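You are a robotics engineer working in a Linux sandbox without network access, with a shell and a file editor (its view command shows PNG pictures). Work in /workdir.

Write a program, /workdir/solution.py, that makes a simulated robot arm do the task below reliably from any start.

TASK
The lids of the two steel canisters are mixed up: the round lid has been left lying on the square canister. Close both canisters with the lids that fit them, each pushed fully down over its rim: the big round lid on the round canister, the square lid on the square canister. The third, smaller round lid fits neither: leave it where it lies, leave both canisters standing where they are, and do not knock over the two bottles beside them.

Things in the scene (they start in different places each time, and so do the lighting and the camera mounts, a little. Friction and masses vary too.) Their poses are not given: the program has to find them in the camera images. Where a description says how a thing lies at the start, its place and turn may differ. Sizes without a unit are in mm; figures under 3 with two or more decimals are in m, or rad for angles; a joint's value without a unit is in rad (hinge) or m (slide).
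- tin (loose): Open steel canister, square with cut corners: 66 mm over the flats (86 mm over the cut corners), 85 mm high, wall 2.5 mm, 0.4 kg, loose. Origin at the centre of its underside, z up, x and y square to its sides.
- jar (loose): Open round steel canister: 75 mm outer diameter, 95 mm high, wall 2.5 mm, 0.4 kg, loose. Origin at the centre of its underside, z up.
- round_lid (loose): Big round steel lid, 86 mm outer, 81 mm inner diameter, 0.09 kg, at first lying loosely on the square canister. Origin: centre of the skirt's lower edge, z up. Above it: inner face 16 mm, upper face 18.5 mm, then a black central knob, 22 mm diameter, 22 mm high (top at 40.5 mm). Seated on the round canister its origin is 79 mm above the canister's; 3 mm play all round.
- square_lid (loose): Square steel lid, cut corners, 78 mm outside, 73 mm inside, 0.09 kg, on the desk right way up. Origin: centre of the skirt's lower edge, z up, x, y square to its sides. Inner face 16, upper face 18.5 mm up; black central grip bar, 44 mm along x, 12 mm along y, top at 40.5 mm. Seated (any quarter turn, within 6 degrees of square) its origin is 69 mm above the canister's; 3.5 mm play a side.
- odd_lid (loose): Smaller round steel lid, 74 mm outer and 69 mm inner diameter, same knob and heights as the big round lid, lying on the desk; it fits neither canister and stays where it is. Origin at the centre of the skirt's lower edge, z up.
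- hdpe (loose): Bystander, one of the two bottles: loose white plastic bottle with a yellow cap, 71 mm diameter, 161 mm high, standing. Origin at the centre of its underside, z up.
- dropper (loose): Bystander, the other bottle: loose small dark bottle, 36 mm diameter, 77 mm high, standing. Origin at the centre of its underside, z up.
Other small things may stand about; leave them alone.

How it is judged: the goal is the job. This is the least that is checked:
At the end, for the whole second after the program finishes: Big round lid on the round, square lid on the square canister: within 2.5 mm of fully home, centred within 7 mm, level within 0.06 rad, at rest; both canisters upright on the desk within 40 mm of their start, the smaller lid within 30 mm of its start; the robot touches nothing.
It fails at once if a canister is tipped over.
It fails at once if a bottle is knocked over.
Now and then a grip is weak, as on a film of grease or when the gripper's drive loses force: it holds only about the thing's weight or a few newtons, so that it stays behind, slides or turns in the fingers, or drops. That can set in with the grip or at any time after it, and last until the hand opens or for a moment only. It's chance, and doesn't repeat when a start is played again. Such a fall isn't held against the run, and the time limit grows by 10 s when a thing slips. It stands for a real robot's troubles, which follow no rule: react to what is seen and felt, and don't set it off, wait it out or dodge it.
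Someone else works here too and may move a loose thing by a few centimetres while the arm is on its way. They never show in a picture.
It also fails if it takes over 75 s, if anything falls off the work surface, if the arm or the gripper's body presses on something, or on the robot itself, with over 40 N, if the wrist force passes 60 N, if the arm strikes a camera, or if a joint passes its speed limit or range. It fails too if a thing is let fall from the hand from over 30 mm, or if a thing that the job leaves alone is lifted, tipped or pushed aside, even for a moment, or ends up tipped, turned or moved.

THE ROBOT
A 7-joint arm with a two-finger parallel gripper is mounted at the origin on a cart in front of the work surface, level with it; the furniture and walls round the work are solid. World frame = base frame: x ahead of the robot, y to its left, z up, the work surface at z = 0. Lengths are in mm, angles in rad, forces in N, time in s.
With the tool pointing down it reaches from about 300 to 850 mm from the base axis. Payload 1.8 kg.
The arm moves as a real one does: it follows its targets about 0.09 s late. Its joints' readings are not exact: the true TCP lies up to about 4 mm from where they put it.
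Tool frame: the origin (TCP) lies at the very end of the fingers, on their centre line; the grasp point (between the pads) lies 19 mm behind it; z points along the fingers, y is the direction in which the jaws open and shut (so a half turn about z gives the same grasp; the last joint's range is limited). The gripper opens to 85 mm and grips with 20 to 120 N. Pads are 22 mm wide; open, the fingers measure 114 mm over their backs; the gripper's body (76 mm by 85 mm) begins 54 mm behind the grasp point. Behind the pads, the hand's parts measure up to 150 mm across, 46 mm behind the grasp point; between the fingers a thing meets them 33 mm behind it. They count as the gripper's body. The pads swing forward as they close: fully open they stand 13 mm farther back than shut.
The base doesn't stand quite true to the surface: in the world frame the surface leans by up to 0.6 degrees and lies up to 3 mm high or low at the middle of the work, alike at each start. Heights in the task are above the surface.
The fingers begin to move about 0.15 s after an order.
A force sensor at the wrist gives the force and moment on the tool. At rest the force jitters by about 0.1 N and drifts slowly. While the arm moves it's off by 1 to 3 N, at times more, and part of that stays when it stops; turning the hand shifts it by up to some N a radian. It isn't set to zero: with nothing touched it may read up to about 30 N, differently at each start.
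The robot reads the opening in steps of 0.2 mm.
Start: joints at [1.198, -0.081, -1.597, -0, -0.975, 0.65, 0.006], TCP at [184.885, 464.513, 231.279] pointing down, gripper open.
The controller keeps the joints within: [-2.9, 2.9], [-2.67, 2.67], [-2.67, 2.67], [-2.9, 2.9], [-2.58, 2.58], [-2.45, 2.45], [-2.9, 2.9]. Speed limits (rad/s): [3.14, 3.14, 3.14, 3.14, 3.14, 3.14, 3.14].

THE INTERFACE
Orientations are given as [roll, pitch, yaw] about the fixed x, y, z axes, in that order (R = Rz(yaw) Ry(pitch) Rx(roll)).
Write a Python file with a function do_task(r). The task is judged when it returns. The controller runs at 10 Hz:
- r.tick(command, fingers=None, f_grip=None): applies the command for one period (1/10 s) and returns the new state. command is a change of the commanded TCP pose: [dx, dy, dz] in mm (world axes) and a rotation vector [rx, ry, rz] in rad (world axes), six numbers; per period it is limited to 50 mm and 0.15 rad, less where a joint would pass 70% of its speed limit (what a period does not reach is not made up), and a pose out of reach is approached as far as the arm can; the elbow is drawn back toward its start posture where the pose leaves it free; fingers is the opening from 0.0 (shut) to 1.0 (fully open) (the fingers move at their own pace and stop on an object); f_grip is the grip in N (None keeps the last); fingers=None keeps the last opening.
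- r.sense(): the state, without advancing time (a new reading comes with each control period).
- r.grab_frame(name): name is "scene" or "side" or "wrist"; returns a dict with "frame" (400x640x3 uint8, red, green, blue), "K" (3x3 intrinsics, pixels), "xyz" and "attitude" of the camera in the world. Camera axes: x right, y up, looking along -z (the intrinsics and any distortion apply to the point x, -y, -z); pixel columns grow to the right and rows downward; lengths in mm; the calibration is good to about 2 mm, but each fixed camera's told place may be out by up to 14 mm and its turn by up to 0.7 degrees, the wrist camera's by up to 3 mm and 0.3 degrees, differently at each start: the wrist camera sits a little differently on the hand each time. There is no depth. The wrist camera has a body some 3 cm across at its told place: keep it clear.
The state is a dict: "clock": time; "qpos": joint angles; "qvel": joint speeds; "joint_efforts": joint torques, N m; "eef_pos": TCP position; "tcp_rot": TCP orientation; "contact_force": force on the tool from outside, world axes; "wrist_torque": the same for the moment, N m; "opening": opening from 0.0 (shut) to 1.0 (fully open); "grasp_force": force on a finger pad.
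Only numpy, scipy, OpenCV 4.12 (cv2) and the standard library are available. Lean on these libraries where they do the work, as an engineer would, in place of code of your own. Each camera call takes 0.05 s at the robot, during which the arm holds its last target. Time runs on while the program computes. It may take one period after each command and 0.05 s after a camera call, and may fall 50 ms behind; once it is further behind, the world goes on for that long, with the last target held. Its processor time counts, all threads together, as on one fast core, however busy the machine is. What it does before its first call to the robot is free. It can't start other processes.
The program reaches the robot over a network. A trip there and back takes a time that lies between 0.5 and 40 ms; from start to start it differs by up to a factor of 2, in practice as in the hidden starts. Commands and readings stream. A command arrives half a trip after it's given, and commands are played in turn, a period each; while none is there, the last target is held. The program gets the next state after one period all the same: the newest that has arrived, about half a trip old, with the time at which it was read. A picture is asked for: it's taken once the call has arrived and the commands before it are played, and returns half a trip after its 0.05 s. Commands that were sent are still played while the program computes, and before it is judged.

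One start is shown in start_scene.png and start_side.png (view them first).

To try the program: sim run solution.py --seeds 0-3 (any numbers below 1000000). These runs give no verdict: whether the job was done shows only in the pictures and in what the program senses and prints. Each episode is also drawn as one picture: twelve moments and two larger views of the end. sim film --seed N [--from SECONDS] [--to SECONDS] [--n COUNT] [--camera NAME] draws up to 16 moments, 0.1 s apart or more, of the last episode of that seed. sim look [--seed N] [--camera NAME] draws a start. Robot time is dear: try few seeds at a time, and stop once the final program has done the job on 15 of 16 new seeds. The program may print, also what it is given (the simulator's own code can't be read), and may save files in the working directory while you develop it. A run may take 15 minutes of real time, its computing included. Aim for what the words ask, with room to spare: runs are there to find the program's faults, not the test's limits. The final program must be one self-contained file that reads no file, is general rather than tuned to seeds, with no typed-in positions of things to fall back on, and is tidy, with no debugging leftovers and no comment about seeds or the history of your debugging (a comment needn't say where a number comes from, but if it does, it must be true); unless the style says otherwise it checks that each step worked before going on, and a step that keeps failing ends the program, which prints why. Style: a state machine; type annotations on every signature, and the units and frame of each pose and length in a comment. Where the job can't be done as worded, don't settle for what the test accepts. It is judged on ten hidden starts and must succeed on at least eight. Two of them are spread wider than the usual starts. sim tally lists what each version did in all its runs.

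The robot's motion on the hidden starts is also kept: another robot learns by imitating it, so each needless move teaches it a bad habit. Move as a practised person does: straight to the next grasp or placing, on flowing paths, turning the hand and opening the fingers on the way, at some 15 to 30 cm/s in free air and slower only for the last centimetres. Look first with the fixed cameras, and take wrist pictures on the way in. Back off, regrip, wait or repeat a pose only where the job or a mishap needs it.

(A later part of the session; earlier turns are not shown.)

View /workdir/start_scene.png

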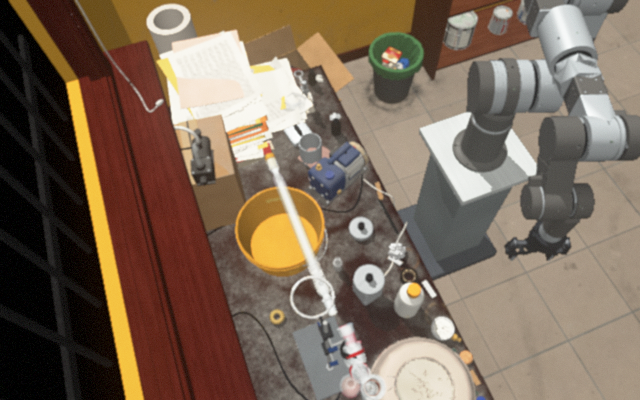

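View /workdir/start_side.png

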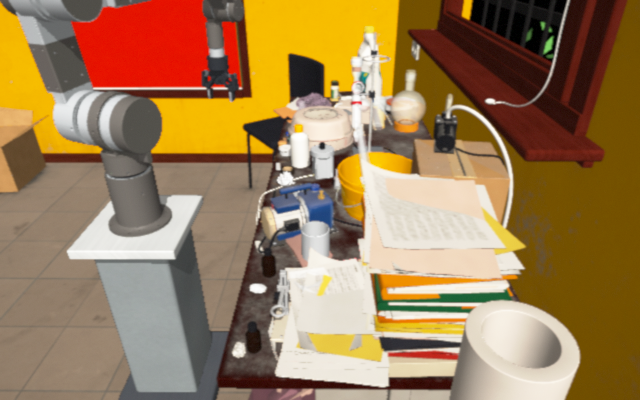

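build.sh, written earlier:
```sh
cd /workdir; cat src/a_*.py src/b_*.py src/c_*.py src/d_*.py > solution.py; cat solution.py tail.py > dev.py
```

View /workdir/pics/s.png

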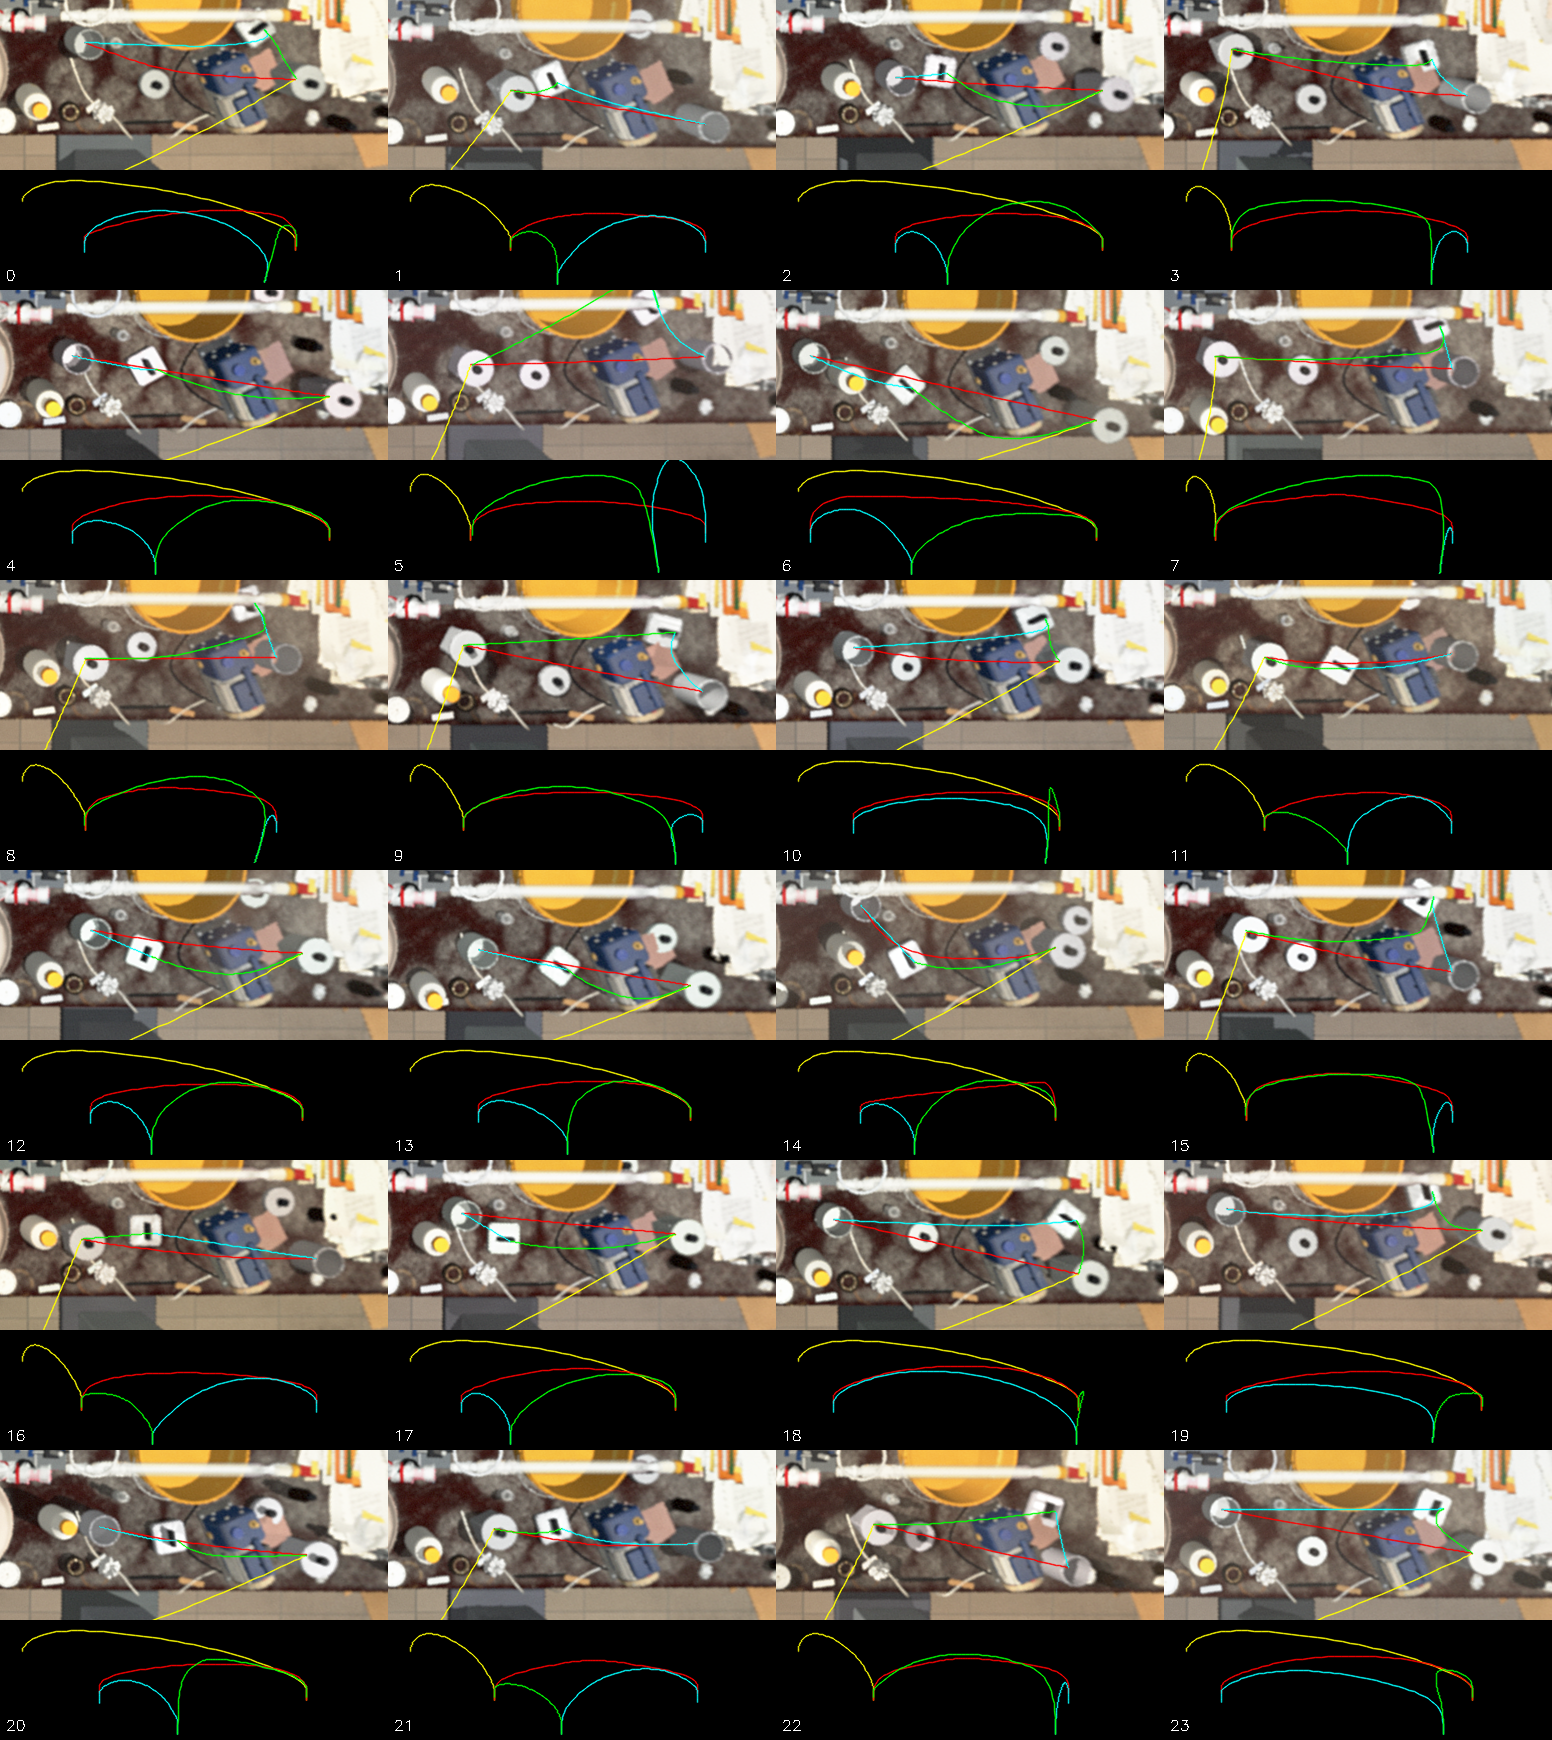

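```bash
cd /workdir; export OPENBLAS_NUM_THREADS=1; python3 - <<'E'
from common import *
T=[f for f in pickle.load(open(sorted(glob.glob('data/sv_*'))[1],'rb'))[1] if f['name']=='still']
print(back(T[3],(330,8),0),back(T[3],(455,26),0),back(T[6],(177,130),0),back(T[6],(177,250),0))
d=load()[0]
for uv in ((370/4+160,595/4+60),(218/4+160,640/4+60)): print(back(d['scene'],uv,0))
for z in (150,200,230): print([back(d['scene'],uv,z).round() for uv in ((333/4+160,415/4+60),(298/4+160,178/4+60))])
from ed import *
sub(A,[("    block(545, 630","    block(900, -130, 0, 210, half_x=110, half_y=120),                       # cardboard box\n    block(545, 630")])
sub(C,[('''        elite = mean[None]
''','''        elite = np.array([mean, mean, mean])
        elite[1, [0, 4]] = 0.0              # straight on
        elite[2, [1, 6]] = 70.0, 100.0      # well behind the camera
'''),("np.vstack([elite[:1], np.clip","np.vstack([elite[:3], np.clip"),("[0.0, 110.0, 5.0, 35.0]","[0.0, 150.0, 5.0, 45.0]"),
("np.clip(2.5 * self.sight(hands) - 0.6, 0, 1)","np.interp(self.sight(hands), (0, 0.3, 0.65), (0, 0.2, 1))"),
("(0, 0.2, 1)) * np.exp","(0, 0.2, 1))\n                           * np.exp"),
("goal: Hand, arrive: Straight, heading: Array,\n                 room","goal: Hand, arrive: Straight,\n                 room"),
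('''`heading` is the direction (unit, world) in which the arch is entered; zero from rest.

        For Hands, `room` gives their clearance (mm), `sight` the share of the target in view.
        """''','''For Hands, `room` gives their clearance (mm), `sight` the share of the target in view."""'''),
("self.heading, self.room, self.sight = heading, room, sight","self.room, self.sight = room, sight"),
("each * self.heading","each * self.leave.direction"),("self.heading @ self.heading","self.leave.direction @ self.leave.direction"),
("# unit, world, pointing away from that end","# unit, world, pointing away from that end; zero if any will do")])
sub(D,[("FREE = Straight(UP, 0.0, 60.0)      # a route's start in free air","FREE = Straight(np.zeros(3), 0.0, 60.0)     # a route's end at rest in free air"),
("self.plan(target, leave, leave.direction * (leave.length > 0))","self.plan(target, leave)"),
("Straight(UP, 0.0, max(speed / PERIOD, 60.0)), motion / speed)","Straight(motion / speed, 0.0, max(speed / PERIOD, 60.0)))"),
("leave: Straight, heading: Array)","leave: Straight)"),("arrive, heading, self.room","arrive, self.room"),
("goal, Straight(-UP, 0.0, 60.0), np.zeros(3), self.room)","goal, FREE, self.room)")])
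sub(C,[("        bends[:, 0] *= self.leave.direction @ self.leave.direction\n","        bends[:, [0, -1]] *= [self.leave.direction.any(), self.arrive.direction.any()]\n")])
sub('t5.py',[("J.exit,J.exit.direction)","J.exit)"),("            g=r.goal.copy()","""            g=r.goal.copy();cl=J.room(r.hands[8:-8])
            if cl.min()<5 or not lk or r.hands[:,2].max()>290:
                h=r.hands[8+cl.argmin()];S=m.hand_spheres(J.width+(0 if J.holding else 24),J.arm.mount[:3,3])
                if J.holding: S=np.vstack([S,m.lid_spheres(lid,J.in_hand)])
                O=B.obstacles(lid);M=np.array([m.distance_to(b[None],m.transform(m.hand_pose(h),S[:,:3]))-S[:,3] for b in O]);a,b=np.unravel_index(M.argmin(),M.shape)
                print('   ',i,tg.name,'c%.0f'%cl.min(),len(lk),'top %.0f'%r.hands[:,2].max(),cl.argmin(),h,O[a][:5],S[b])"""),("print(line,","0 and print(line,")])
E
sh build.sh; python3 t5.py
```

```text
[803.32026368 -75.89300071   0.        ] [ 780.87106433 -247.73136563    0.        ] [ 791.14999853 -212.78478268    0.        ] [ 8.15829811e+02 -1.71314584e+01 -5.68434189e-14]
[832.03198293 -36.63951605   0.        ]
[955.46575356 -36.91435513   0.        ]
[array([ 818., -113.,  150.]), array([ 792., -338.,  150.])]
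[array([818., -80., 200.]), array([ 792., -297.,  200.])]
[array([817., -61., 230.]), array([ 792., -273.,  230.])]
    3 square canister c3 2 top 235 3 [ 581.6 -148.9  109.3    3.1    0.    -1. ] [496. -72.   0.  98.   0.] [-43.   -0.   14.5  10. ]
    5 square lid c5 3 top 155 56 [ 679.3 -158.7   54.4    3.1    0.4   -2.8] [ 806. -424.    0.  270.    0.] [  0.  -49.1 -82.   19. ]
    6 round canister c1 2 top 220 57 [565.6 432.9 156.6   3.1   0.    1.3] [545. 630.   0. 150. 155.] [35.   0.  14.5 10. ]
    7 square canister c-12 3 top 272 1 [ 615.6 -177.6  107.5    3.1   -0.3    0.4] [ 533.9 -200.4    0.    97.5   43. ] [-48.3   0.    3.6  10. ]
    8 square canister c2 2 top 251 4 [ 624.9 -138.1  126.3    3.1   -0.5    0.6] [ 536.5 -170.5    0.    97.5   43. ] [-50.3  -0.   -6.7  10. ]
    10 square canister c1 1 top 174 11 [ 620.2 -152.8   93.9    3.1   -0.3    0.3] [ 526.2 -187.9    0.    85.     4. ] [-48.3   0.    3.6  10. ]
    15 square canister c2 3 top 226 4 [ 602.6 -136.   134.2    3.1   -0.5   -0.2] [496. -72.   0.  98.   0.] [-39.5 -30.4  -0.2  10. ]
10.619479541388321
```

```bash
cd /workdir; export OPENBLAS_NUM_THREADS=1; python3 - <<'E'
from ed import *
sub(A,[("block(545, 630, 0, 150, radius=155),          ","block(546, 632, 0, 108, radius=106, coat=42), "),("block(900, -130, 0, 210, half_x=110, half_y=120)","block(900, -160, 0, 210, half_x=110, half_y=130)")])
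sub(C,[("starts to turn\n","starts to turn\n        [0.0, 1.2, 0.2, 0.5],           # how far a slanting rise is set upright\n"),
("swerve, wait = forms","swerve, wait, upright = forms"),
("        a, b = first + rise_out * self.leave.direction, last + rise_back * self.arrive.direction\n","        out = self.leave.direction * (1 - upright * [1, 1, 0] * (self.leave.length > 0))\n        a, b = first + rise_out * out, last + rise_back * self.arrive.direction\n")])
E
sh build.sh; python3 t5.py; cat > go.sh <<'E'
cd /workdir; sh build.sh; sim run dev.py --seeds $1 > log.txt; grep -v drawn log.txt | sed 's/(forces smoothed.*limit)//'; for f in $(grep -o 'data/r_.*pkl' log.txt); do echo == $f; python3 -c "
import pickle,sys
print('\n'.join(e for e in pickle.load(open('$f','rb'))['ev']))" | grep -vE "${2:-XXX}"; done
E
sh go.sh 2-7 held
```

```text
    0 square canister c12 0 top 176 0 [ 646.5 -149.1   63.7    3.1   -0.4    0.6] [ 806. -424.    0.  270.    0.] [  0.   50.3 -82.   19. ]
    3 square canister c2 2 top 259 1 [ 582.4 -148.4  106.3    3.1    0.    -1.1] [496. -72.   0.  98.   0.] [-43.   -0.   14.5  10. ]
    5 square lid c5 3 top 154 56 [ 679.3 -158.7   54.1    3.1    0.4   -2.8] [ 806. -424.    0.  270.    0.] [  0.  -49.1 -82.   19. ]
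    5 square canister c3 1 top 248 4 [ 627.9 -161.2  171.3    3.1    0.4   -2.8] [688. 120. 162. 162.   0.] [-28.9  -0.   33.7  10. ]
    7 square canister c1 2 top 303 4 [ 626.7 -159.8  179.9    3.1   -0.3    0.4] [688. 120. 162. 162.   0.] [33.9  0.  29.1 10. ]
    10 square canister c6 0 top 255 1 [ 621.7 -158.3  102.6    3.1   -0.3    0.4] [ 526.2 -187.9    0.    85.     4. ] [-48.3   0.    3.6  10. ]
10.608913217847922
seed 2: ran (18.28 s, 0.11 s of it while the program computed)
  peaks : {'wrist_N': 12.72, 'joint_speed': 0.29}; upsets: ['square_lid was moved 19 mm at 7.2 s']
  printed:
    Both canisters are closed.
    /workdir/data/r_227615179.pkl
seed 3: ran (18.72 s, 0.23 s of it while the program computed)
  peaks : {'wrist_N': 13.34, 'joint_speed': 0.49}; upsets: ['square_lid was moved 25 mm at 2.4 s']
  printed:
    Both canisters are closed.
    /workdir/data/r_227615113.pkl
seed 4: ran (18.37 s, 0.18 s of it while the program computed)
  peaks : {'wrist_N': 10.89, 'joint_speed': 0.5}
  printed:
    Both canisters are closed.
    /workdir/data/r_227614689.pkl
seed 5: ran (19.43 s, 0.14 s of it while the program computed)
  peaks : {'wrist_N': 11.84, 'joint_speed': 0.32}
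  printed:
    Both canisters are closed.
    /workdir/data/r_227616252.pkl
seed 6: ran (19.29 s, 0.23 s of it while the program computed)
  peaks : {'wrist_N': 10.91, 'joint_speed': 0.38}
  printed:
    Both canisters are closed.
    /workdir/data/r_227699197.pkl
seed 7: ran (19.75 s, 0.05 s of it while the program computed)
  peaks : {'wrist_N': 20.65, 'joint_speed': 0.29}
  printed:
    Both canisters are closed.
    /workdir/data/r_227706007.pkl
6 run
== data/r_227615179.pkl
0.00 plan round lid [606.53 350.64 108.51   3.14   0.     1.18] w22 skew 0.0 room 11 len 487 T 2.4 top 231 minclear 25
1.46   f3 track round lid True [613.3 328.1  84.1] rpy[-0.5 -0.9  0.1] q0.76 seen0.70 sd [1.1 1.  1.6] tcp [392. 407. 216.]
1.46 plan round lid [613.32 328.13 107.56   3.14   0.     1.18] w22 skew 0.0 room 5 len 235 T 1.3 top 208 minclear 19
1.85   f4 track round lid True [613.2 327.7  84.2] rpy[-0.5 -1.3  0.1] q0.84 seen1.00 sd [0.5 0.5 0.8] tcp [470. 387. 201.]
2.24   f5 track round lid True [613.  327.   83.7] rpy[-0.5 -1.3  0.1] q0.88 seen0.88 sd [0.3 0.3 0.8] tcp [545. 359. 186.]
2.64   f6 track round lid True [612.7 326.5  82.6] rpy[-0.5 -1.3  0.1] q0.89 seen0.85 sd [0.2 0.2 0.5] tcp [597. 336. 160.]
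3.24 REACH -> GRASP tcp [613.5 327.4 116.7] err [0.8 0.9 7.7] open 45.7
3.64 GRASP -> CARRY tcp [613.4 327.  107. ] err [0.7 0.5 0.9] open 20.0
3.64 plan round canister [ 498.56 -259.71  127.25    3.16   -0.01   -0.38] w20 skew 0.0 room 25 len 682 T 3.1 top 212 minclear 22
5.53   f8 track round canister True [ 489.9 -278.2   -1.5] rpy[-0.4 -0.4  0.5] q0.83 seen0.74 sd [0.5 0.9 1.1] tcp [538. -31. 218.]
5.53 plan round canister [ 490.91 -277.78  125.71    3.16   -0.     -0.38] w20 skew 0.0 room 25 len 243 T 1.4 top 207 minclear 25
5.92   f9 track round canister True [ 489.7 -277.4   -1.9] rpy[-0.7 -0.3  0.5] q0.80 seen1.00 sd [0.4 0.5 0.7] tcp [ 519. -109.  207.]
6.32   f10 track round canister True [ 489.  -276.5   -2.1] rpy[-0.8 -0.3  0.5] q0.78 seen0.80 sd [0.3 0.4 0.7] tcp [ 488. -182.  190.]
6.72   f11 track round canister True [ 489.  -275.8   -2.4] rpy[-0.7 -0.4  0.5] q0.89 seen0.54 sd [0.3 0.4 1.1] tcp [ 481. -241.  166.]
7.32 CARRY -> SEAT tcp [ 493.2 -277.1  139.5] err [ 3.1 -1.7 10.4] open 20.0
8.42 SEAT -> RELEASE tcp [ 489.9 -275.1  102.8] err [-0.2  0.3  3.1] open 20.0
8.72 RELEASE -> REACH tcp [ 489.2 -275.   100.4] err [-0.9  0.4 -3. ] open 33.4
8.72 plan square lid [ 590.3  -171.75   25.36    3.14   -0.17    0.31] w12 skew 0.0 room 11 len 254 T 1.5 top 154 minclear 13
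9.32   f12 home round lid True [ 490.5 -275.1   78.5] rpy[ -0.7  -0.9 -89.4] rel [1.4 0.7 1.9] q0.59 seen0.59
9.51   f13 track square lid True [ 598.3 -192.6   -3.1] rpy[-0.1  0.  18.1] q0.92 seen1.00 sd [0.2 0.2 0.9] tcp [ 539. -227.  146.]
9.51 plan square lid [ 599.4  -192.22   22.31    3.14   -0.17    0.32] w12 skew 0.0 room 23 len 98 T 0.8 top 112 minclear 25
10.00   f14 track square lid True [ 598.5 -193.2   -3.3] rpy[-0.1 -0.  18. ] q0.98 seen0.84 sd [0.2 0.2 0.7] tcp [ 582. -197.   82.]
10.59 REACH -> GRASP tcp [ 598.3 -194.3   31.2] err [-0.8 -1.4  6.4] open 35.9
10.99 GRASP -> CARRY tcp [ 601.4 -193.6   23.8] err [ 1.8 -0.8  1.8] open 10.8
10.99 plan square canister [614.78 327.76 117.77   3.14  -0.19   0.01] w11 skew 0.0 room 12 len 686 T 3.1 top 205 minclear 12
12.89   f16 track square canister True [609.7 326.8  -4.1] rpy[-0.5 -0.2 22.8] q0.97 seen1.00 sd [0.3 0.6 0.8] tcp [581.  91. 206.]
12.89 plan square canister [610.51 328.51 113.67   3.14  -0.21   0.4 ] w11 skew 0.0 room 18 len 224 T 1.3 top 202 minclear 19
13.29   f17 track square canister True [610.2 327.5  -4.6] rpy[-0.6 -0.3 22.8] q0.98 seen1.00 sd [0.2 0.4 0.7] tcp [588. 172. 196.]
13.88   f18 track square canister True [611.5 327.7  -4. ] rpy[-0.6 -0.3 22.9] q1.00 seen0.61 sd [0.3 0.4 1. ] tcp [601. 287. 157.]
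14.57 CARRY -> SEAT tcp [615.5 331.8 125.4] err [2.8 2.2 9.4] open 10.8
15.77 SEAT -> RELEASE tcp [613.6 330.   93.2] err [0.8 0.4 4.3] open 10.6
16.07 RELEASE -> WITHDRAW tcp [612.5 329.2  89.7] err [-0.3 -0.4 -4.3] open 24.0
16.87   f20 home square lid True [613.3 328.   64.6] rpy[-0.2  0.2 22.6] rel [ 1.9  0.4 -0.3] q0.99 seen0.78
16.87 WITHDRAW -> DONE tcp [600.5 324.3 164.9] err [ 2.   0.6 -2.4] open 24.8
== data/r_227615113.pkl
0.00 plan round lid [ 504.14 -296.93  108.5     3.14    0.     -0.  ] w21 skew 0.0 room 14 len 876 T 3.8 top 236 minclear 25
2.95   f3 track round lid True [ 498.3 -300.6   85.9] rpy[-0.7 -0.5 -0.2] q0.72 seen0.68 sd [0.3 1.1 1.5] tcp [414. -95. 208.]
3.53   f4 track round lid True [ 496.4 -301.2   85. ] rpy[-0.6 -0.3 -0.2] q0.64 seen1.00 sd [0.3 0.4 0.9] tcp [ 463. -224.  186.]
4.02   f5 track round lid True [ 496.1 -301.2   85.2] rpy[-0.6 -0.4 -0.2] q0.66 seen0.87 sd [0.3 0.2 0.7] tcp [ 489. -289.  152.]
4.49 REACH -> GRASP tcp [ 498.3 -301.9  121.6] err [ 2.2 -0.7  8.8] open 45.3
4.89 GRASP -> CARRY tcp [ 496.9 -301.5  109.5] err [ 0.8 -0.3  0.8] open 20.0
4.89 plan round canister [530.25 216.83 126.29   3.15  -0.     0.78] w20 skew 0.0 room 25 len 589 T 2.8 top 202 minclear 13
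6.47   f7 track round canister True [528.8 214.9  -3. ] rpy[-0.2 -0.4 -0.3] q0.87 seen0.77 sd [0.3 0.6 0.8] tcp [518. -14. 207.]
6.94   f8 track round canister True [530.1 215.4  -3.7] rpy[-0.3 -0.6 -0.3] q0.87 seen1.00 sd [0.3 0.3 0.6] tcp [520.  96. 194.]
7.42   f9 track round canister True [531.2 215.6  -3.3] rpy[-0.3 -0.6 -0.3] q0.82 seen0.62 sd [0.3 0.3 1. ] tcp [526. 181. 166.]
7.99 CARRY -> SEAT tcp [534.8 217.1 135.6] err [3.8 1.  9.1] open 20.0
9.09 SEAT -> RELEASE tcp [531.6 216.4 101.4] err [0.6 0.2 3.7] open 20.0
9.39 RELEASE -> REACH tcp [530.  216.   98.7] err [-1.  -0.1 -3.4] open 33.8
9.39 plan square lid [540.53  88.51  23.53   3.14   0.    -0.2 ] w12 skew 0.0 room 14 len 241 T 1.6 top 149 minclear 12
9.89   f10 home round lid True [532.5 215.5  77.9] rpy[-0.3 -0.1 44.7] rel [ 1.4 -0.1  2.2] q0.90 seen0.85
10.07   f11 track square lid True [528.6 111.9  -1.6] rpy[  0.1   0.  171.2] q0.71 seen0.70 sd [0.3 0.6 1.2] tcp [538. 184. 152.]
10.07 plan square lid [531.42 112.35  26.4    3.14  -0.42   0.15] w12 skew 0.3 room 11 len 133 T 1.0 top 138 minclear 25
10.45   f12 track square lid True [527.7 111.7  -2.2] rpy[  0.1   0.  171.4] q0.94 seen0.79 sd [0.3 0.3 1. ] tcp [531. 135. 125.]
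10.83   f13 track square lid True [527.1 112.2  -2.2] rpy[  0.2   0.  171.3] q0.98 seen0.73 sd [0.2 0.2 0.8] tcp [511. 113.  77.]
11.32 REACH -> GRASP tcp [525.  111.9  36.3] err [-3.  -0.5  6.1] open 35.9
11.72 GRASP -> CARRY tcp [528.2 112.5  24.1] err [-1.7 -0.1 -1.6] open 10.8
11.72 plan square canister [ 496.76 -301.3   117.7     3.15   -0.42   -1.57] w11 skew 0.0 room 9 len 561 T 2.8 top 203 minclear 14
13.20   f15 track square canister True [ 499.1 -302.2    1.8] rpy[-0.5 -0.2  2. ] q0.75 seen1.00 sd [0.5 1.  0.9] tcp [491. -44. 204.]
13.68   f16 track square canister True [ 498.1 -302.1    1.4] rpy[-0.6 -0.2  2. ] q0.69 seen1.00 sd [0.4 0.6 0.9] tcp [ 494. -141.  197.]
14.16   f17 track square canister True [ 497.4 -301.4    2.6] rpy[-0.6 -0.2  2. ] q0.67 seen0.48 sd [0.5 0.7 1.3] tcp [ 497. -232.  169.]
14.93 CARRY -> SEAT tcp [ 502.3 -301.8  132.1] err [ 4.1 -0.4  8.6] open 10.8
16.23 SEAT -> RELEASE tcp [ 498.5 -301.8   94.4] err [ 0.2 -0.4  2.7] open 10.8
16.53 RELEASE -> WITHDRAW tcp [ 498.  -301.8   92.6] err [-0.2 -0.4 -2.5] open 24.6
17.33   f18 home square lid True [ 499.  -302.3   68.3] rpy[-0.1  0.  92.4] rel [ 1.6 -0.9 -3.3] q0.67 seen0.80
17.33 WITHDRAW -> DONE tcp [ 498.  -272.9  161.9] err [ 1.1 -1.5 -1.9] open 24.8
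== data/r_227614689.pkl
0.00 plan round lid [563.69 390.66 108.53   3.14   0.     1.18] w22 skew 0.0 room 25 len 434 T 2.2 top 231 minclear 21
1.33   f3 track round lid True [578.3 393.3  82. ] rpy[-0.6 -1.   0.1] q0.80 seen0.61 sd [1.1 0.7 1.8] tcp [340. 432. 213.]
1.33 plan round lid [578.31 393.33 105.49   3.14   0.     1.18] w22 skew 0.0 room 25 len 241 T 1.4 top 206 minclear 25
1.73   f4 track round lid True [579.  391.8  80.3] rpy[-0.6 -0.7  0.1] q0.86 seen1.00 sd [0.5 0.3 0.7] tcp [420. 418. 198.]
2.12   f5 track round lid True [579.  390.7  79.9] rpy[-0.7 -0.7  0.1] q0.87 seen0.95 sd [0.3 0.3 0.6] tcp [500. 404. 183.]
2.52   f6 track round lid True [579.  390.1  79.7] rpy[-0.8 -0.8  0.1] q0.92 seen0.89 sd [0.2 0.2 0.5] tcp [557. 394. 158.]
3.12 REACH -> GRASP tcp [580.4 391.5 116.2] err [1.5 1.4 9.4] open 45.7
3.52 GRASP -> CARRY tcp [579.5 390.7 104.1] err [0.6 0.6 1. ] open 20.2
3.52 plan round canister [ 549.   -197.34  126.66    3.16   -0.01   -0.14] w20 skew 0.0 room 23 len 690 T 3.1 top 203 minclear 17
5.41   f8 track round canister True [ 544.9 -200.7   -2.7] rpy[ 0.  -0.3 -0.2] q0.75 seen0.77 sd [0.4 1.3 1.1] tcp [498.  30. 208.]
5.90   f9 track round canister True [ 542.9 -201.8   -4.4] rpy[-0.  -0.3 -0.2] q0.84 seen1.00 sd [0.4 0.7 0.6] tcp [493. -81. 197.]
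6.39   f10 track round canister True [ 541.4 -201.9   -4.6] rpy[-0.1 -0.3 -0.2] q0.90 seen0.54 sd [0.4 0.7 1.3] tcp [ 525. -168.  174.]
7.09 CARRY -> SEAT tcp [ 543.7 -201.7  132.4] err [ 1.6 -0.3  7.7] open 20.2
8.09 SEAT -> RELEASE tcp [ 542.  -201.5  100.4] err [-0.  -0.   3.1] open 20.2
8.39 RELEASE -> REACH tcp [ 541.2 -201.2   97.9] err [-0.8  0.3 -3.2] open 33.6
8.39 plan square lid [ 653.99 -166.67   27.98    3.14   -0.42    0.4 ] w44 skew 0.0 room -2 len 207 T 1.4 top 141 minclear 3
8.79   f11 home round lid True [ 542.1 -203.1   75.3] rpy[ -1.1  -0.4 -75.3] rel [ 0.7 -1.2  0.9] q0.82 seen0.74
8.99   f12 track square lid True [ 647.7 -169.7   -4.8] rpy[ -0.    0.  111.8] q0.99 seen1.00 sd [0.2 0.2 0.8] tcp [ 560. -194.  137.]
9.28   f13 track square lid True [ 648.3 -170.    -4.6] rpy[ -0.    0.  111.8] q0.98 seen1.00 sd [0.2 0.2 0.7] tcp [ 592. -179.  116.]
9.68   f14 track square lid True [ 648.5 -169.7   -4.3] rpy[ -0.    0.1 111.8] q0.99 seen0.94 sd [0.2 0.2 0.6] tcp [ 623. -175.   71.]
10.17 REACH -> GRASP tcp [ 643.8 -171.    34.5] err [-5.4 -1.5  6. ] open 68.0
10.57 GRASP -> CARRY tcp [ 651.6 -168.9   24. ] err [ 0.4 -0.3  0.3] open 42.5
10.57 plan square canister [577.35 392.13 118.52   3.14  -0.42   1.57] w42 skew 0.0 room 25 len 902 T 3.9 top 307 minclear -5
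13.47   f16 track square canister True [580.5 389.4  -2.7] rpy[ -0.    0.  -18.5] q0.98 seen0.43 sd [0.7 1.  2.5] tcp [576. 306. 288.]
13.47 plan square canister [579.4  391.74 116.3    3.14  -0.42   1.25] w42 skew 0.0 room 25 len 160 T 1.1 top 268 minclear 25
14.67 CARRY -> SEAT tcp [580.1 390.2 128.7] err [ 0.7 -1.5  7.7] open 42.5
15.87 SEAT -> RELEASE tcp [579.5 392.1  90. ] err [0.1 0.3 2.7] open 42.5
16.17 RELEASE -> WITHDRAW tcp [579.5 392.1  88.1] err [ 0.1  0.3 -2.7] open 55.9
16.97   f17 home square lid True [581.4 389.6  62.1] rpy[  0.2   0.7 161.7] rel [ 0.9  0.2 -4.3] q0.99 seen0.93
16.97 WITHDRAW -> DONE tcp [570.4 364.2 155.6] err [ 0.7  1.7 -3.5] open 56.5
== data/r_227616252.pkl
0.00 plan round lid [ 462.99 -303.66  108.52    3.14    0.     -0.  ] w21 skew 0.0 room 25 len 868 T 3.7 top 236 minclear 25
2.89   f3 track round lid True [ 461.7 -293.1   83.4] rpy[-0.9 -0.2 -0. ] q0.82 seen0.87 sd [0.3 0.9 1.1] tcp [ 386. -105.  207.]
3.38   f4 track round lid True [ 460.9 -293.4   83.2] rpy[-0.9 -0.2 -0. ] q0.85 seen1.00 sd [0.2 0.4 0.7] tcp [ 424. -198.  188.]
3.88   f5 track round lid True [ 460.4 -293.7   82.5] rpy[-1.  -0.1 -0. ] q0.89 seen0.91 sd [0.2 0.2 0.5] tcp [ 452. -274.  158.]
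4.47 REACH -> GRASP tcp [ 461.4 -293.9  116.7] err [ 1.1 -0.2  7.8] open 45.3
4.88 GRASP -> CARRY tcp [ 461.2 -294.   106.7] err [ 0.8 -0.3  0.8] open 20.2
4.88 plan round canister [563.58 350.1  126.26   3.16   0.     0.79] w20 skew 0.0 room 25 len 732 T 3.3 top 214 minclear 23
7.17   f7 track round canister True [564.7 341.4  -3.8] rpy[-0.1 -0.2  0.1] q0.81 seen0.65 sd [0.4 0.5 1.3] tcp [526. 174. 206.]
7.57   f8 track round canister True [564.8 342.3  -6.3] rpy[-0.2 -0.3  0.1] q0.90 seen1.00 sd [0.5 0.4 0.5] tcp [543. 248. 186.]
7.96   f9 track round canister True [565.1 342.5  -6.3] rpy[-0.2 -0.4  0.1] q0.97 seen0.65 sd [0.4 0.4 0.7] tcp [557. 305. 163.]
8.55 CARRY -> SEAT tcp [565.  343.7 131.8] err [ 0.3 -0.1  7.8] open 20.2
9.65 SEAT -> RELEASE tcp [565.1 343.9  98.9] err [0.4 0.1 4. ] open 20.2
9.95 RELEASE -> REACH tcp [563.9 343.2  95.7] err [-0.8 -0.6 -3.9] open 33.6
9.95 plan square lid [530.69 142.55  23.51   3.14   0.     0.52] w12 skew 0.0 room 25 len 312 T 1.7 top 153 minclear 12
10.45   f10 home round lid True [566.3 342.4  74.7] rpy[-0.5  1.2 45. ] rel [ 1.2 -0.1  1.9] q0.96 seen0.92
10.95   f11 track square lid True [533.1 142.8  -3.5] rpy[ 0.   0.1 28.3] q0.84 seen0.58 sd [0.3 0.6 1.4] tcp [545. 220. 138.]
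11.45   f12 track square lid True [532.2 142.1  -5.2] rpy[-0.1 -0.1 28.5] q0.96 seen0.79 sd [0.2 0.3 0.7] tcp [537. 155.  80.]
12.04 REACH -> GRASP tcp [532.1 142.3  26.5] err [-0.2  0.2  5.6] open 35.9
12.44 GRASP -> CARRY tcp [533.4 142.6  19. ] err [1.2 0.4 0.7] open 10.9
12.44 plan square canister [ 461.86 -294.26  115.69    3.14   -0.     -1.56] w11 skew 0.0 room 25 len 591 T 2.9 top 211 minclear 20
14.13   f14 track square canister True [ 461.9 -295.3   -1.9] rpy[-0.3 -0.2  2.1] q0.89 seen0.59 sd [0.6 0.8 1.4] tcp [496. -75. 212.]
14.62   f15 track square canister True [ 459.7 -295.4   -2.3] rpy[-0.3 -0.3  2.2] q0.82 seen0.90 sd [0.3 0.3 0.7] tcp [ 479. -174.  196.]
15.12   f16 track square canister True [ 458.5 -294.5   -2.6] rpy[-0.1 -0.3  2. ] q0.86 seen0.59 sd [0.3 0.3 1. ] tcp [ 466. -260.  168.]
15.82 CARRY -> SEAT tcp [ 461.  -295.4  122.6] err [ 0.4 -0.2  5.9] open 10.9
16.93 SEAT -> RELEASE tcp [ 460.8 -295.3   88.7] err [ 0.2 -0.2  3.1] open 11.3
17.23 RELEASE -> WITHDRAW tcp [ 461.  -295.9   86.9] err [ 0.4 -0.8 -2.5] open 24.4
18.02   f17 home square lid True [ 462.  -294.7   64.5] rpy[  0.1  -0.3 -87.2] rel [ 3.5 -0.3 -1.9] q0.89 seen0.82
18.02 WITHDRAW -> DONE tcp [ 461.5 -295.9  161.2] err [ 1.  -0.7 -3.2] open 25.0
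== data/r_227699197.pkl
0.00 plan round lid [542.88 312.87 108.51   3.14   0.     0.  ] w21 skew 0.0 room 25 len 441 T 2.2 top 231 minclear 25
1.29   f3 track round lid True [533.7 311.8  84.9] rpy[-0.4 -0.3  0.1] q0.79 seen0.71 sd [0.7 0.9 1.5] tcp [329. 398. 218.]
1.87   f4 track round lid True [533.1 309.9  84.9] rpy[-0.4 -0.4  0.1] q0.94 seen1.00 sd [0.2 0.2 0.5] tcp [446. 346. 190.]
2.34   f5 track round lid True [532.8 308.8  84.5] rpy[-0.3 -0.4  0.1] q0.93 seen0.90 sd [0.2 0.2 0.5] tcp [518. 315. 157.]
2.92 REACH -> GRASP tcp [533.1 309.4 115.4] err [0.3 0.6 5.4] open 45.3
3.32 GRASP -> CARRY tcp [533.5 309.4 108.8] err [0.7 0.5 0.9] open 19.8
3.32 plan round canister [ 555.62 -275.53  126.94    3.15    0.01   -1.04] w20 skew 0.0 room 21 len 660 T 3.0 top 205 minclear 20
5.52   f8 track round canister True [ 548.2 -285.2   -0.3] rpy[-0.3 -0.   0.4] q0.85 seen0.58 sd [0.5 0.5 1.2] tcp [ 541. -116.  199.]
5.89   f9 track round canister True [ 547.4 -284.6   -0.2] rpy[-0.2 -0.2  0.4] q0.74 seen1.00 sd [0.4 0.3 0.5] tcp [ 544. -198.  184.]
6.27   f10 track round canister True [ 546.8 -284.3   -0. ] rpy[-0.2 -0.3  0.4] q0.50 seen0.57 sd [0.4 0.4 0.9] tcp [ 547. -256.  167.]
6.85 CARRY -> SEAT tcp [ 550.5 -284.6  138.4] err [ 2.5 -0.8  7.3] open 19.6
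7.85 SEAT -> RELEASE tcp [ 548.3 -284.   107.3] err [ 0.4 -0.2  3.3] open 19.6
8.15 RELEASE -> REACH tcp [ 547.1 -283.3  104.9] err [-0.8  0.5 -3.2] open 33.6
8.15 plan square lid [ 681.01 -156.2    26.77    3.14    0.3    -2.55] w12 skew 0.0 room -1 len 325 T 2.5 top 159 minclear -0
8.75   f11 home round lid True [ 547.3 -284.6   79.2] rpy[ -1.3   0.4 -59.6] rel [ 0.5 -0.3  0.2] q0.93 seen1.00
8.93   f12 track square lid True [ 670.3 -158.4    0.2] rpy[-0.  -0.2 34.7] q0.96 seen1.00 sd [0.3 0.4 0.9] tcp [ 548. -225.  154.]
9.62   f13 track square lid True [ 671.  -158.1    0.5] rpy[-0.1 -0.4 34.7] q0.97 seen1.00 sd [0.3 0.4 0.7] tcp [ 577. -169.  124.]
10.40   f14 track square lid True [ 671.4 -157.8    0.3] rpy[-0.3 -0.5 34.6] q0.96 seen0.78 sd [0.3 0.3 0.5] tcp [ 638. -154.   80.]
10.98 REACH -> GRASP tcp [ 669.5 -157.9   35.5] err [-2.6 -0.6  4.7] open 35.9
11.38 GRASP -> CARRY tcp [ 673.6 -156.8   27.6] err [ 0.5 -0.2  0.5] open 10.6
11.38 plan square canister [530.31 309.95 118.67   3.14   0.28  -0.  ] w11 skew 0.0 room 25 len 662 T 3.4 top 223 minclear 6
13.47   f16 track square canister True [530.7 308.6  -1. ] rpy[  0.1  -0.3 -19.1] q0.88 seen0.75 sd [0.6 1.2 1.4] tcp [566. 118. 221.]
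13.47 plan square canister [528.96 306.56 117.45   3.14   0.28   1.24] w11 skew 0.0 room 25 len 199 T 2.0 top 222 minclear 25
13.85   f17 track square canister True [531.2 310.   -2.5] rpy[  0.2  -0.4 -19.2] q0.89 seen1.00 sd [0.4 0.5 0.8] tcp [552. 173. 223.]
14.53   f18 track square canister True [532.5 310.4  -2.4] rpy[  0.2  -0.5 -19.2] q0.90 seen1.00 sd [0.3 0.3 0.6] tcp [537. 230. 198.]
15.22   f19 track square canister True [533.6 311.   -2. ] rpy[ -0.   -0.5 -19.1] q0.83 seen0.62 sd [0.3 0.3 0.9] tcp [533. 286. 167.]
15.80 CARRY -> SEAT tcp [532.3 307.9 125.3] err [ 0.5 -1.2  5.2] open 10.6
16.80 SEAT -> RELEASE tcp [531.7 309.   94.1] err [-0.1 -0.   2.4] open 10.6
17.10 RELEASE -> WITHDRAW tcp [531.1 308.6  92.5] err [-0.7 -0.5 -2.3] open 24.4
17.90   f20 home square lid True [534.8 310.8  66.3] rpy[   0.7   -0.6 -109.2] rel [ 1.2 -0.2 -0.7] q0.81 seen0.87
17.90 WITHDRAW -> DONE tcp [538.5 328.2 164.8] err [ 0.5 -0.1 -2.3] open 24.6
== data/r_227706007.pkl
0.00 plan round lid [ 404.38 -280.87  108.53    3.14    0.      0.  ] w21 skew 0.0 room 25 len 829 T 3.6 top 236 minclear 25
2.58   f3 track round lid True [ 420.5 -299.    84.9] rpy[-0.8  0.1  0.2] q0.76 seen0.45 sd [0.4 2.  2.6] tcp [335. -63. 211.]
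2.58 plan round lid [ 420.55 -299.02  108.37    3.14    0.      0.  ] w21 skew 0.0 room 25 len 247 T 1.4 top 206 minclear 25
2.97   f4 track round lid True [ 419.7 -299.    84.9] rpy[-1.   0.   0.2] q0.84 seen1.00 sd [0.2 0.6 0.8] tcp [ 361. -143.  203.]
3.45   f5 track round lid True [ 418.5 -299.    84.8] rpy[-1.  -0.   0.2] q0.85 seen0.94 sd [0.2 0.4 0.8] tcp [ 395. -241.  180.]
3.83   f6 track round lid True [ 418.  -299.1   84.5] rpy[-1.  -0.   0.2] q0.85 seen0.87 sd [0.2 0.2 0.7] tcp [ 412. -286.  155.]
4.32 REACH -> GRASP tcp [ 419.9 -299.9  121.8] err [ 1.9 -0.8  9.3] open 45.3
4.72 GRASP -> CARRY tcp [ 418.8 -299.5  108.8] err [ 0.7 -0.4  0.8] open 20.0
4.72 plan round canister [582.36 415.69 126.1    3.16   0.     0.79] w20 skew 0.0 room 25 len 863 T 3.7 top 233 minclear 6
7.30   f8 track round canister True [578.8 418.7  -2.9] rpy[-0.2 -0.2  0.2] q0.82 seen0.64 sd [0.3 0.5 1.7] tcp [540. 233. 236.]
7.68   f9 track round canister True [579.7 419.1  -4.5] rpy[-0.4 -0.3  0.2] q0.93 seen1.00 sd [0.4 0.3 0.7] tcp [557. 316. 229.]
8.07   f10 track round canister True [580.5 419.4  -4.5] rpy[-0.4 -0.3  0.2] q0.97 seen0.63 sd [0.4 0.3 1. ] tcp [573. 388. 207.]
8.85 CARRY -> SEAT tcp [581.2 419.  130.9] err [ 0.4 -0.3  6.1] open 20.0
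9.75 SEAT -> RELEASE tcp [581.3 419.7 100.9] err [0.5 0.4 4. ] open 20.0
10.05 RELEASE -> REACH tcp [580.1 418.9  97.6] err [-0.7 -0.4 -4. ] open 33.6
10.05 plan square lid [501.11 162.56  23.54   3.14   0.     0.8 ] w12 skew 0.0 room 25 len 407 T 2.1 top 191 minclear 14
10.55   f11 home round lid True [581.5 419.7  76.7] rpy[-0.7  1.3 45.2] rel [1.1 0.3 2.2] q0.94 seen0.89
11.73   f12 track square lid True [500.4 166.4  -3.3] rpy[-0.   0.  45.4] q0.97 seen0.79 sd [0.2 0.3 0.7] tcp [504. 182.  87.]
12.32 REACH -> GRASP tcp [500.3 166.5  30.6] err [-0.1  0.1  6.4] open 35.9
12.72 GRASP -> CARRY tcp [501.4 166.7  20.7] err [1.1 0.3 0.6] open 10.8
12.72 plan square canister [ 417.94 -299.07  115.72    3.14   -0.01    0.  ] w11 skew 0.0 room 25 len 609 T 2.8 top 212 minclear 25
14.40   f14 track square canister True [ 422.4 -299.9    0.7] rpy[ -0.2  -0.2 -23.5] q0.91 seen0.82 sd [0.5 1.  0.9] tcp [443. -89. 212.]
14.40 plan square canister [ 422.33 -299.77  116.64    3.14    0.     -0.41] w11 skew 0.0 room 25 len 200 T 1.2 top 202 minclear 25
14.78   f15 track square canister True [ 421.2 -300.1   -0.1] rpy[ -0.2  -0.3 -23.4] q0.86 seen0.86 sd [0.4 0.6 0.7] tcp [ 428. -169.  199.]
15.27   f16 track square canister True [ 419.8 -299.8   -1.3] rpy[ -0.3  -0.3 -23.2] q0.78 seen0.60 sd [0.3 0.4 1. ] tcp [ 408. -253.  159.]
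15.95 CARRY -> SEAT tcp [ 422.7 -302.   126.2] err [ 2.8 -2.2  8.5] open 10.8
17.25 SEAT -> RELEASE tcp [ 420.7 -300.7   90.9] err [ 0.9 -0.8  4.8] open 10.8
17.55 RELEASE -> WITHDRAW tcp [ 418.6 -299.1   87.5] err [-1.3  0.7 -4.1] open 24.4
18.35   f17 home square lid True [ 421.2 -301.5   66.2] rpy[ -0.5  -0.7 -23.2] rel [ 1.4 -1.7 -1.5] q0.92 seen0.83
18.35 WITHDRAW -> DONE tcp [ 420.6 -300.4  163.9] err [ 0.9 -0.7 -2.8] open 24.8
```

```bash
cd /workdir; python3 - <<'E'
import pickle,numpy as np,glob
for f in ['data/r_227706007.pkl','data/r_227699197.pkl','data/r_227616252.pkl']:
    L=pickle.load(open(f,'rb'));F=np.array([s['contact_force'] for _,_,s in L['ticks']]);t=np.array([s['clock'] for _,_,s in L['ticks']])
    d=np.array([np.linalg.norm(F[i]-np.median(F[max(0,i-9):i],0)) if i else 0 for i in range(len(F))])
    print([(round(t[i],1),round(d[i],1)) for i in np.flatnonzero(d>5.5)])
    print([(round(s['clock'],1),round(s['grasp_force']),round(s['opening']*85,1)) for _,fi,s in L['ticks'] if fi==0 and 0<s['grasp_force']<38])
E
python3 show.py data/r_227699197.pkl 9 10 14 19 | grep held; ls -t pics/film*|head -6
```

View /workdir/pics/s.png

```text
[(np.float64(9.8), np.float64(5.6)), (np.float64(9.8), np.float64(11.2)), (np.float64(10.0), np.float64(7.1)), (np.float64(17.2), np.float64(15.5)), (np.float64(17.4), np.float64(21.9))]
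[]
[(np.float64(7.8), np.float64(5.6)), (np.float64(8.0), np.float64(12.6)), (np.float64(16.8), np.float64(5.5)), (np.float64(16.9), np.float64(8.8))]
[(3.5, 10, 21.3), (3.6, 7, 21.5), (3.7, 6, 21.5)]
[(np.float64(9.6), np.float64(6.4)), (np.float64(9.8), np.float64(12.7)), (np.float64(9.8), np.float64(10.1)), (np.float64(17.0), np.float64(10.0))]
[(16.6, 26, 11.3), (16.7, 26, 11.3), (16.8, 26, 11.3), (16.9, 26, 11.3)]
3.32   f6 held [ -0.6  -1.6 -24.9] rpy[-0.4 -0.5 -0. ] q0.84 seen0.61
3.84   f7 held [  0.5  -1.3 -27. ] rpy[-0.3 -1.2 -0. ] q0.87 seen0.62
5.52   f8 held [  0.5  -1.4 -27. ] rpy[-0.3 -1.4 -0. ] q0.86 seen0.62
5.89   f9 held [  0.5  -1.3 -26.9] rpy[-0.2 -1.3 -0. ] q0.93 seen0.62
6.27   f10 held [  0.4  -1.4 -27. ] rpy[-0.2 -1.2 -0. ] q0.93 seen0.62
11.38   f15 held [  9.8  -1.  -24.9] rpy[ -0.2  16.  179.9] q0.94 seen0.64
13.47   f16 held [  9.6  -0.9 -24.8] rpy[  -0.3   15.8 -179.9] q0.86 seen0.63
13.85   f17 held [  9.6  -0.9 -25. ] rpy[  -0.3   15.8 -180. ] q0.91 seen0.63
14.53   f18 held [  9.7  -0.9 -25. ] rpy[  -0.3   15.8 -180. ] q0.83 seen0.63
15.22   f19 held [  9.6  -0.9 -25.1] rpy[ -0.4  15.7 180. ] q0.74 seen0.63
pics/film_54_7.png
pics/film_54_6.png
pics/film_54_5.png
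pics/film_54_4.png
pics/film_54_3.png
pics/film_54_2.png
```

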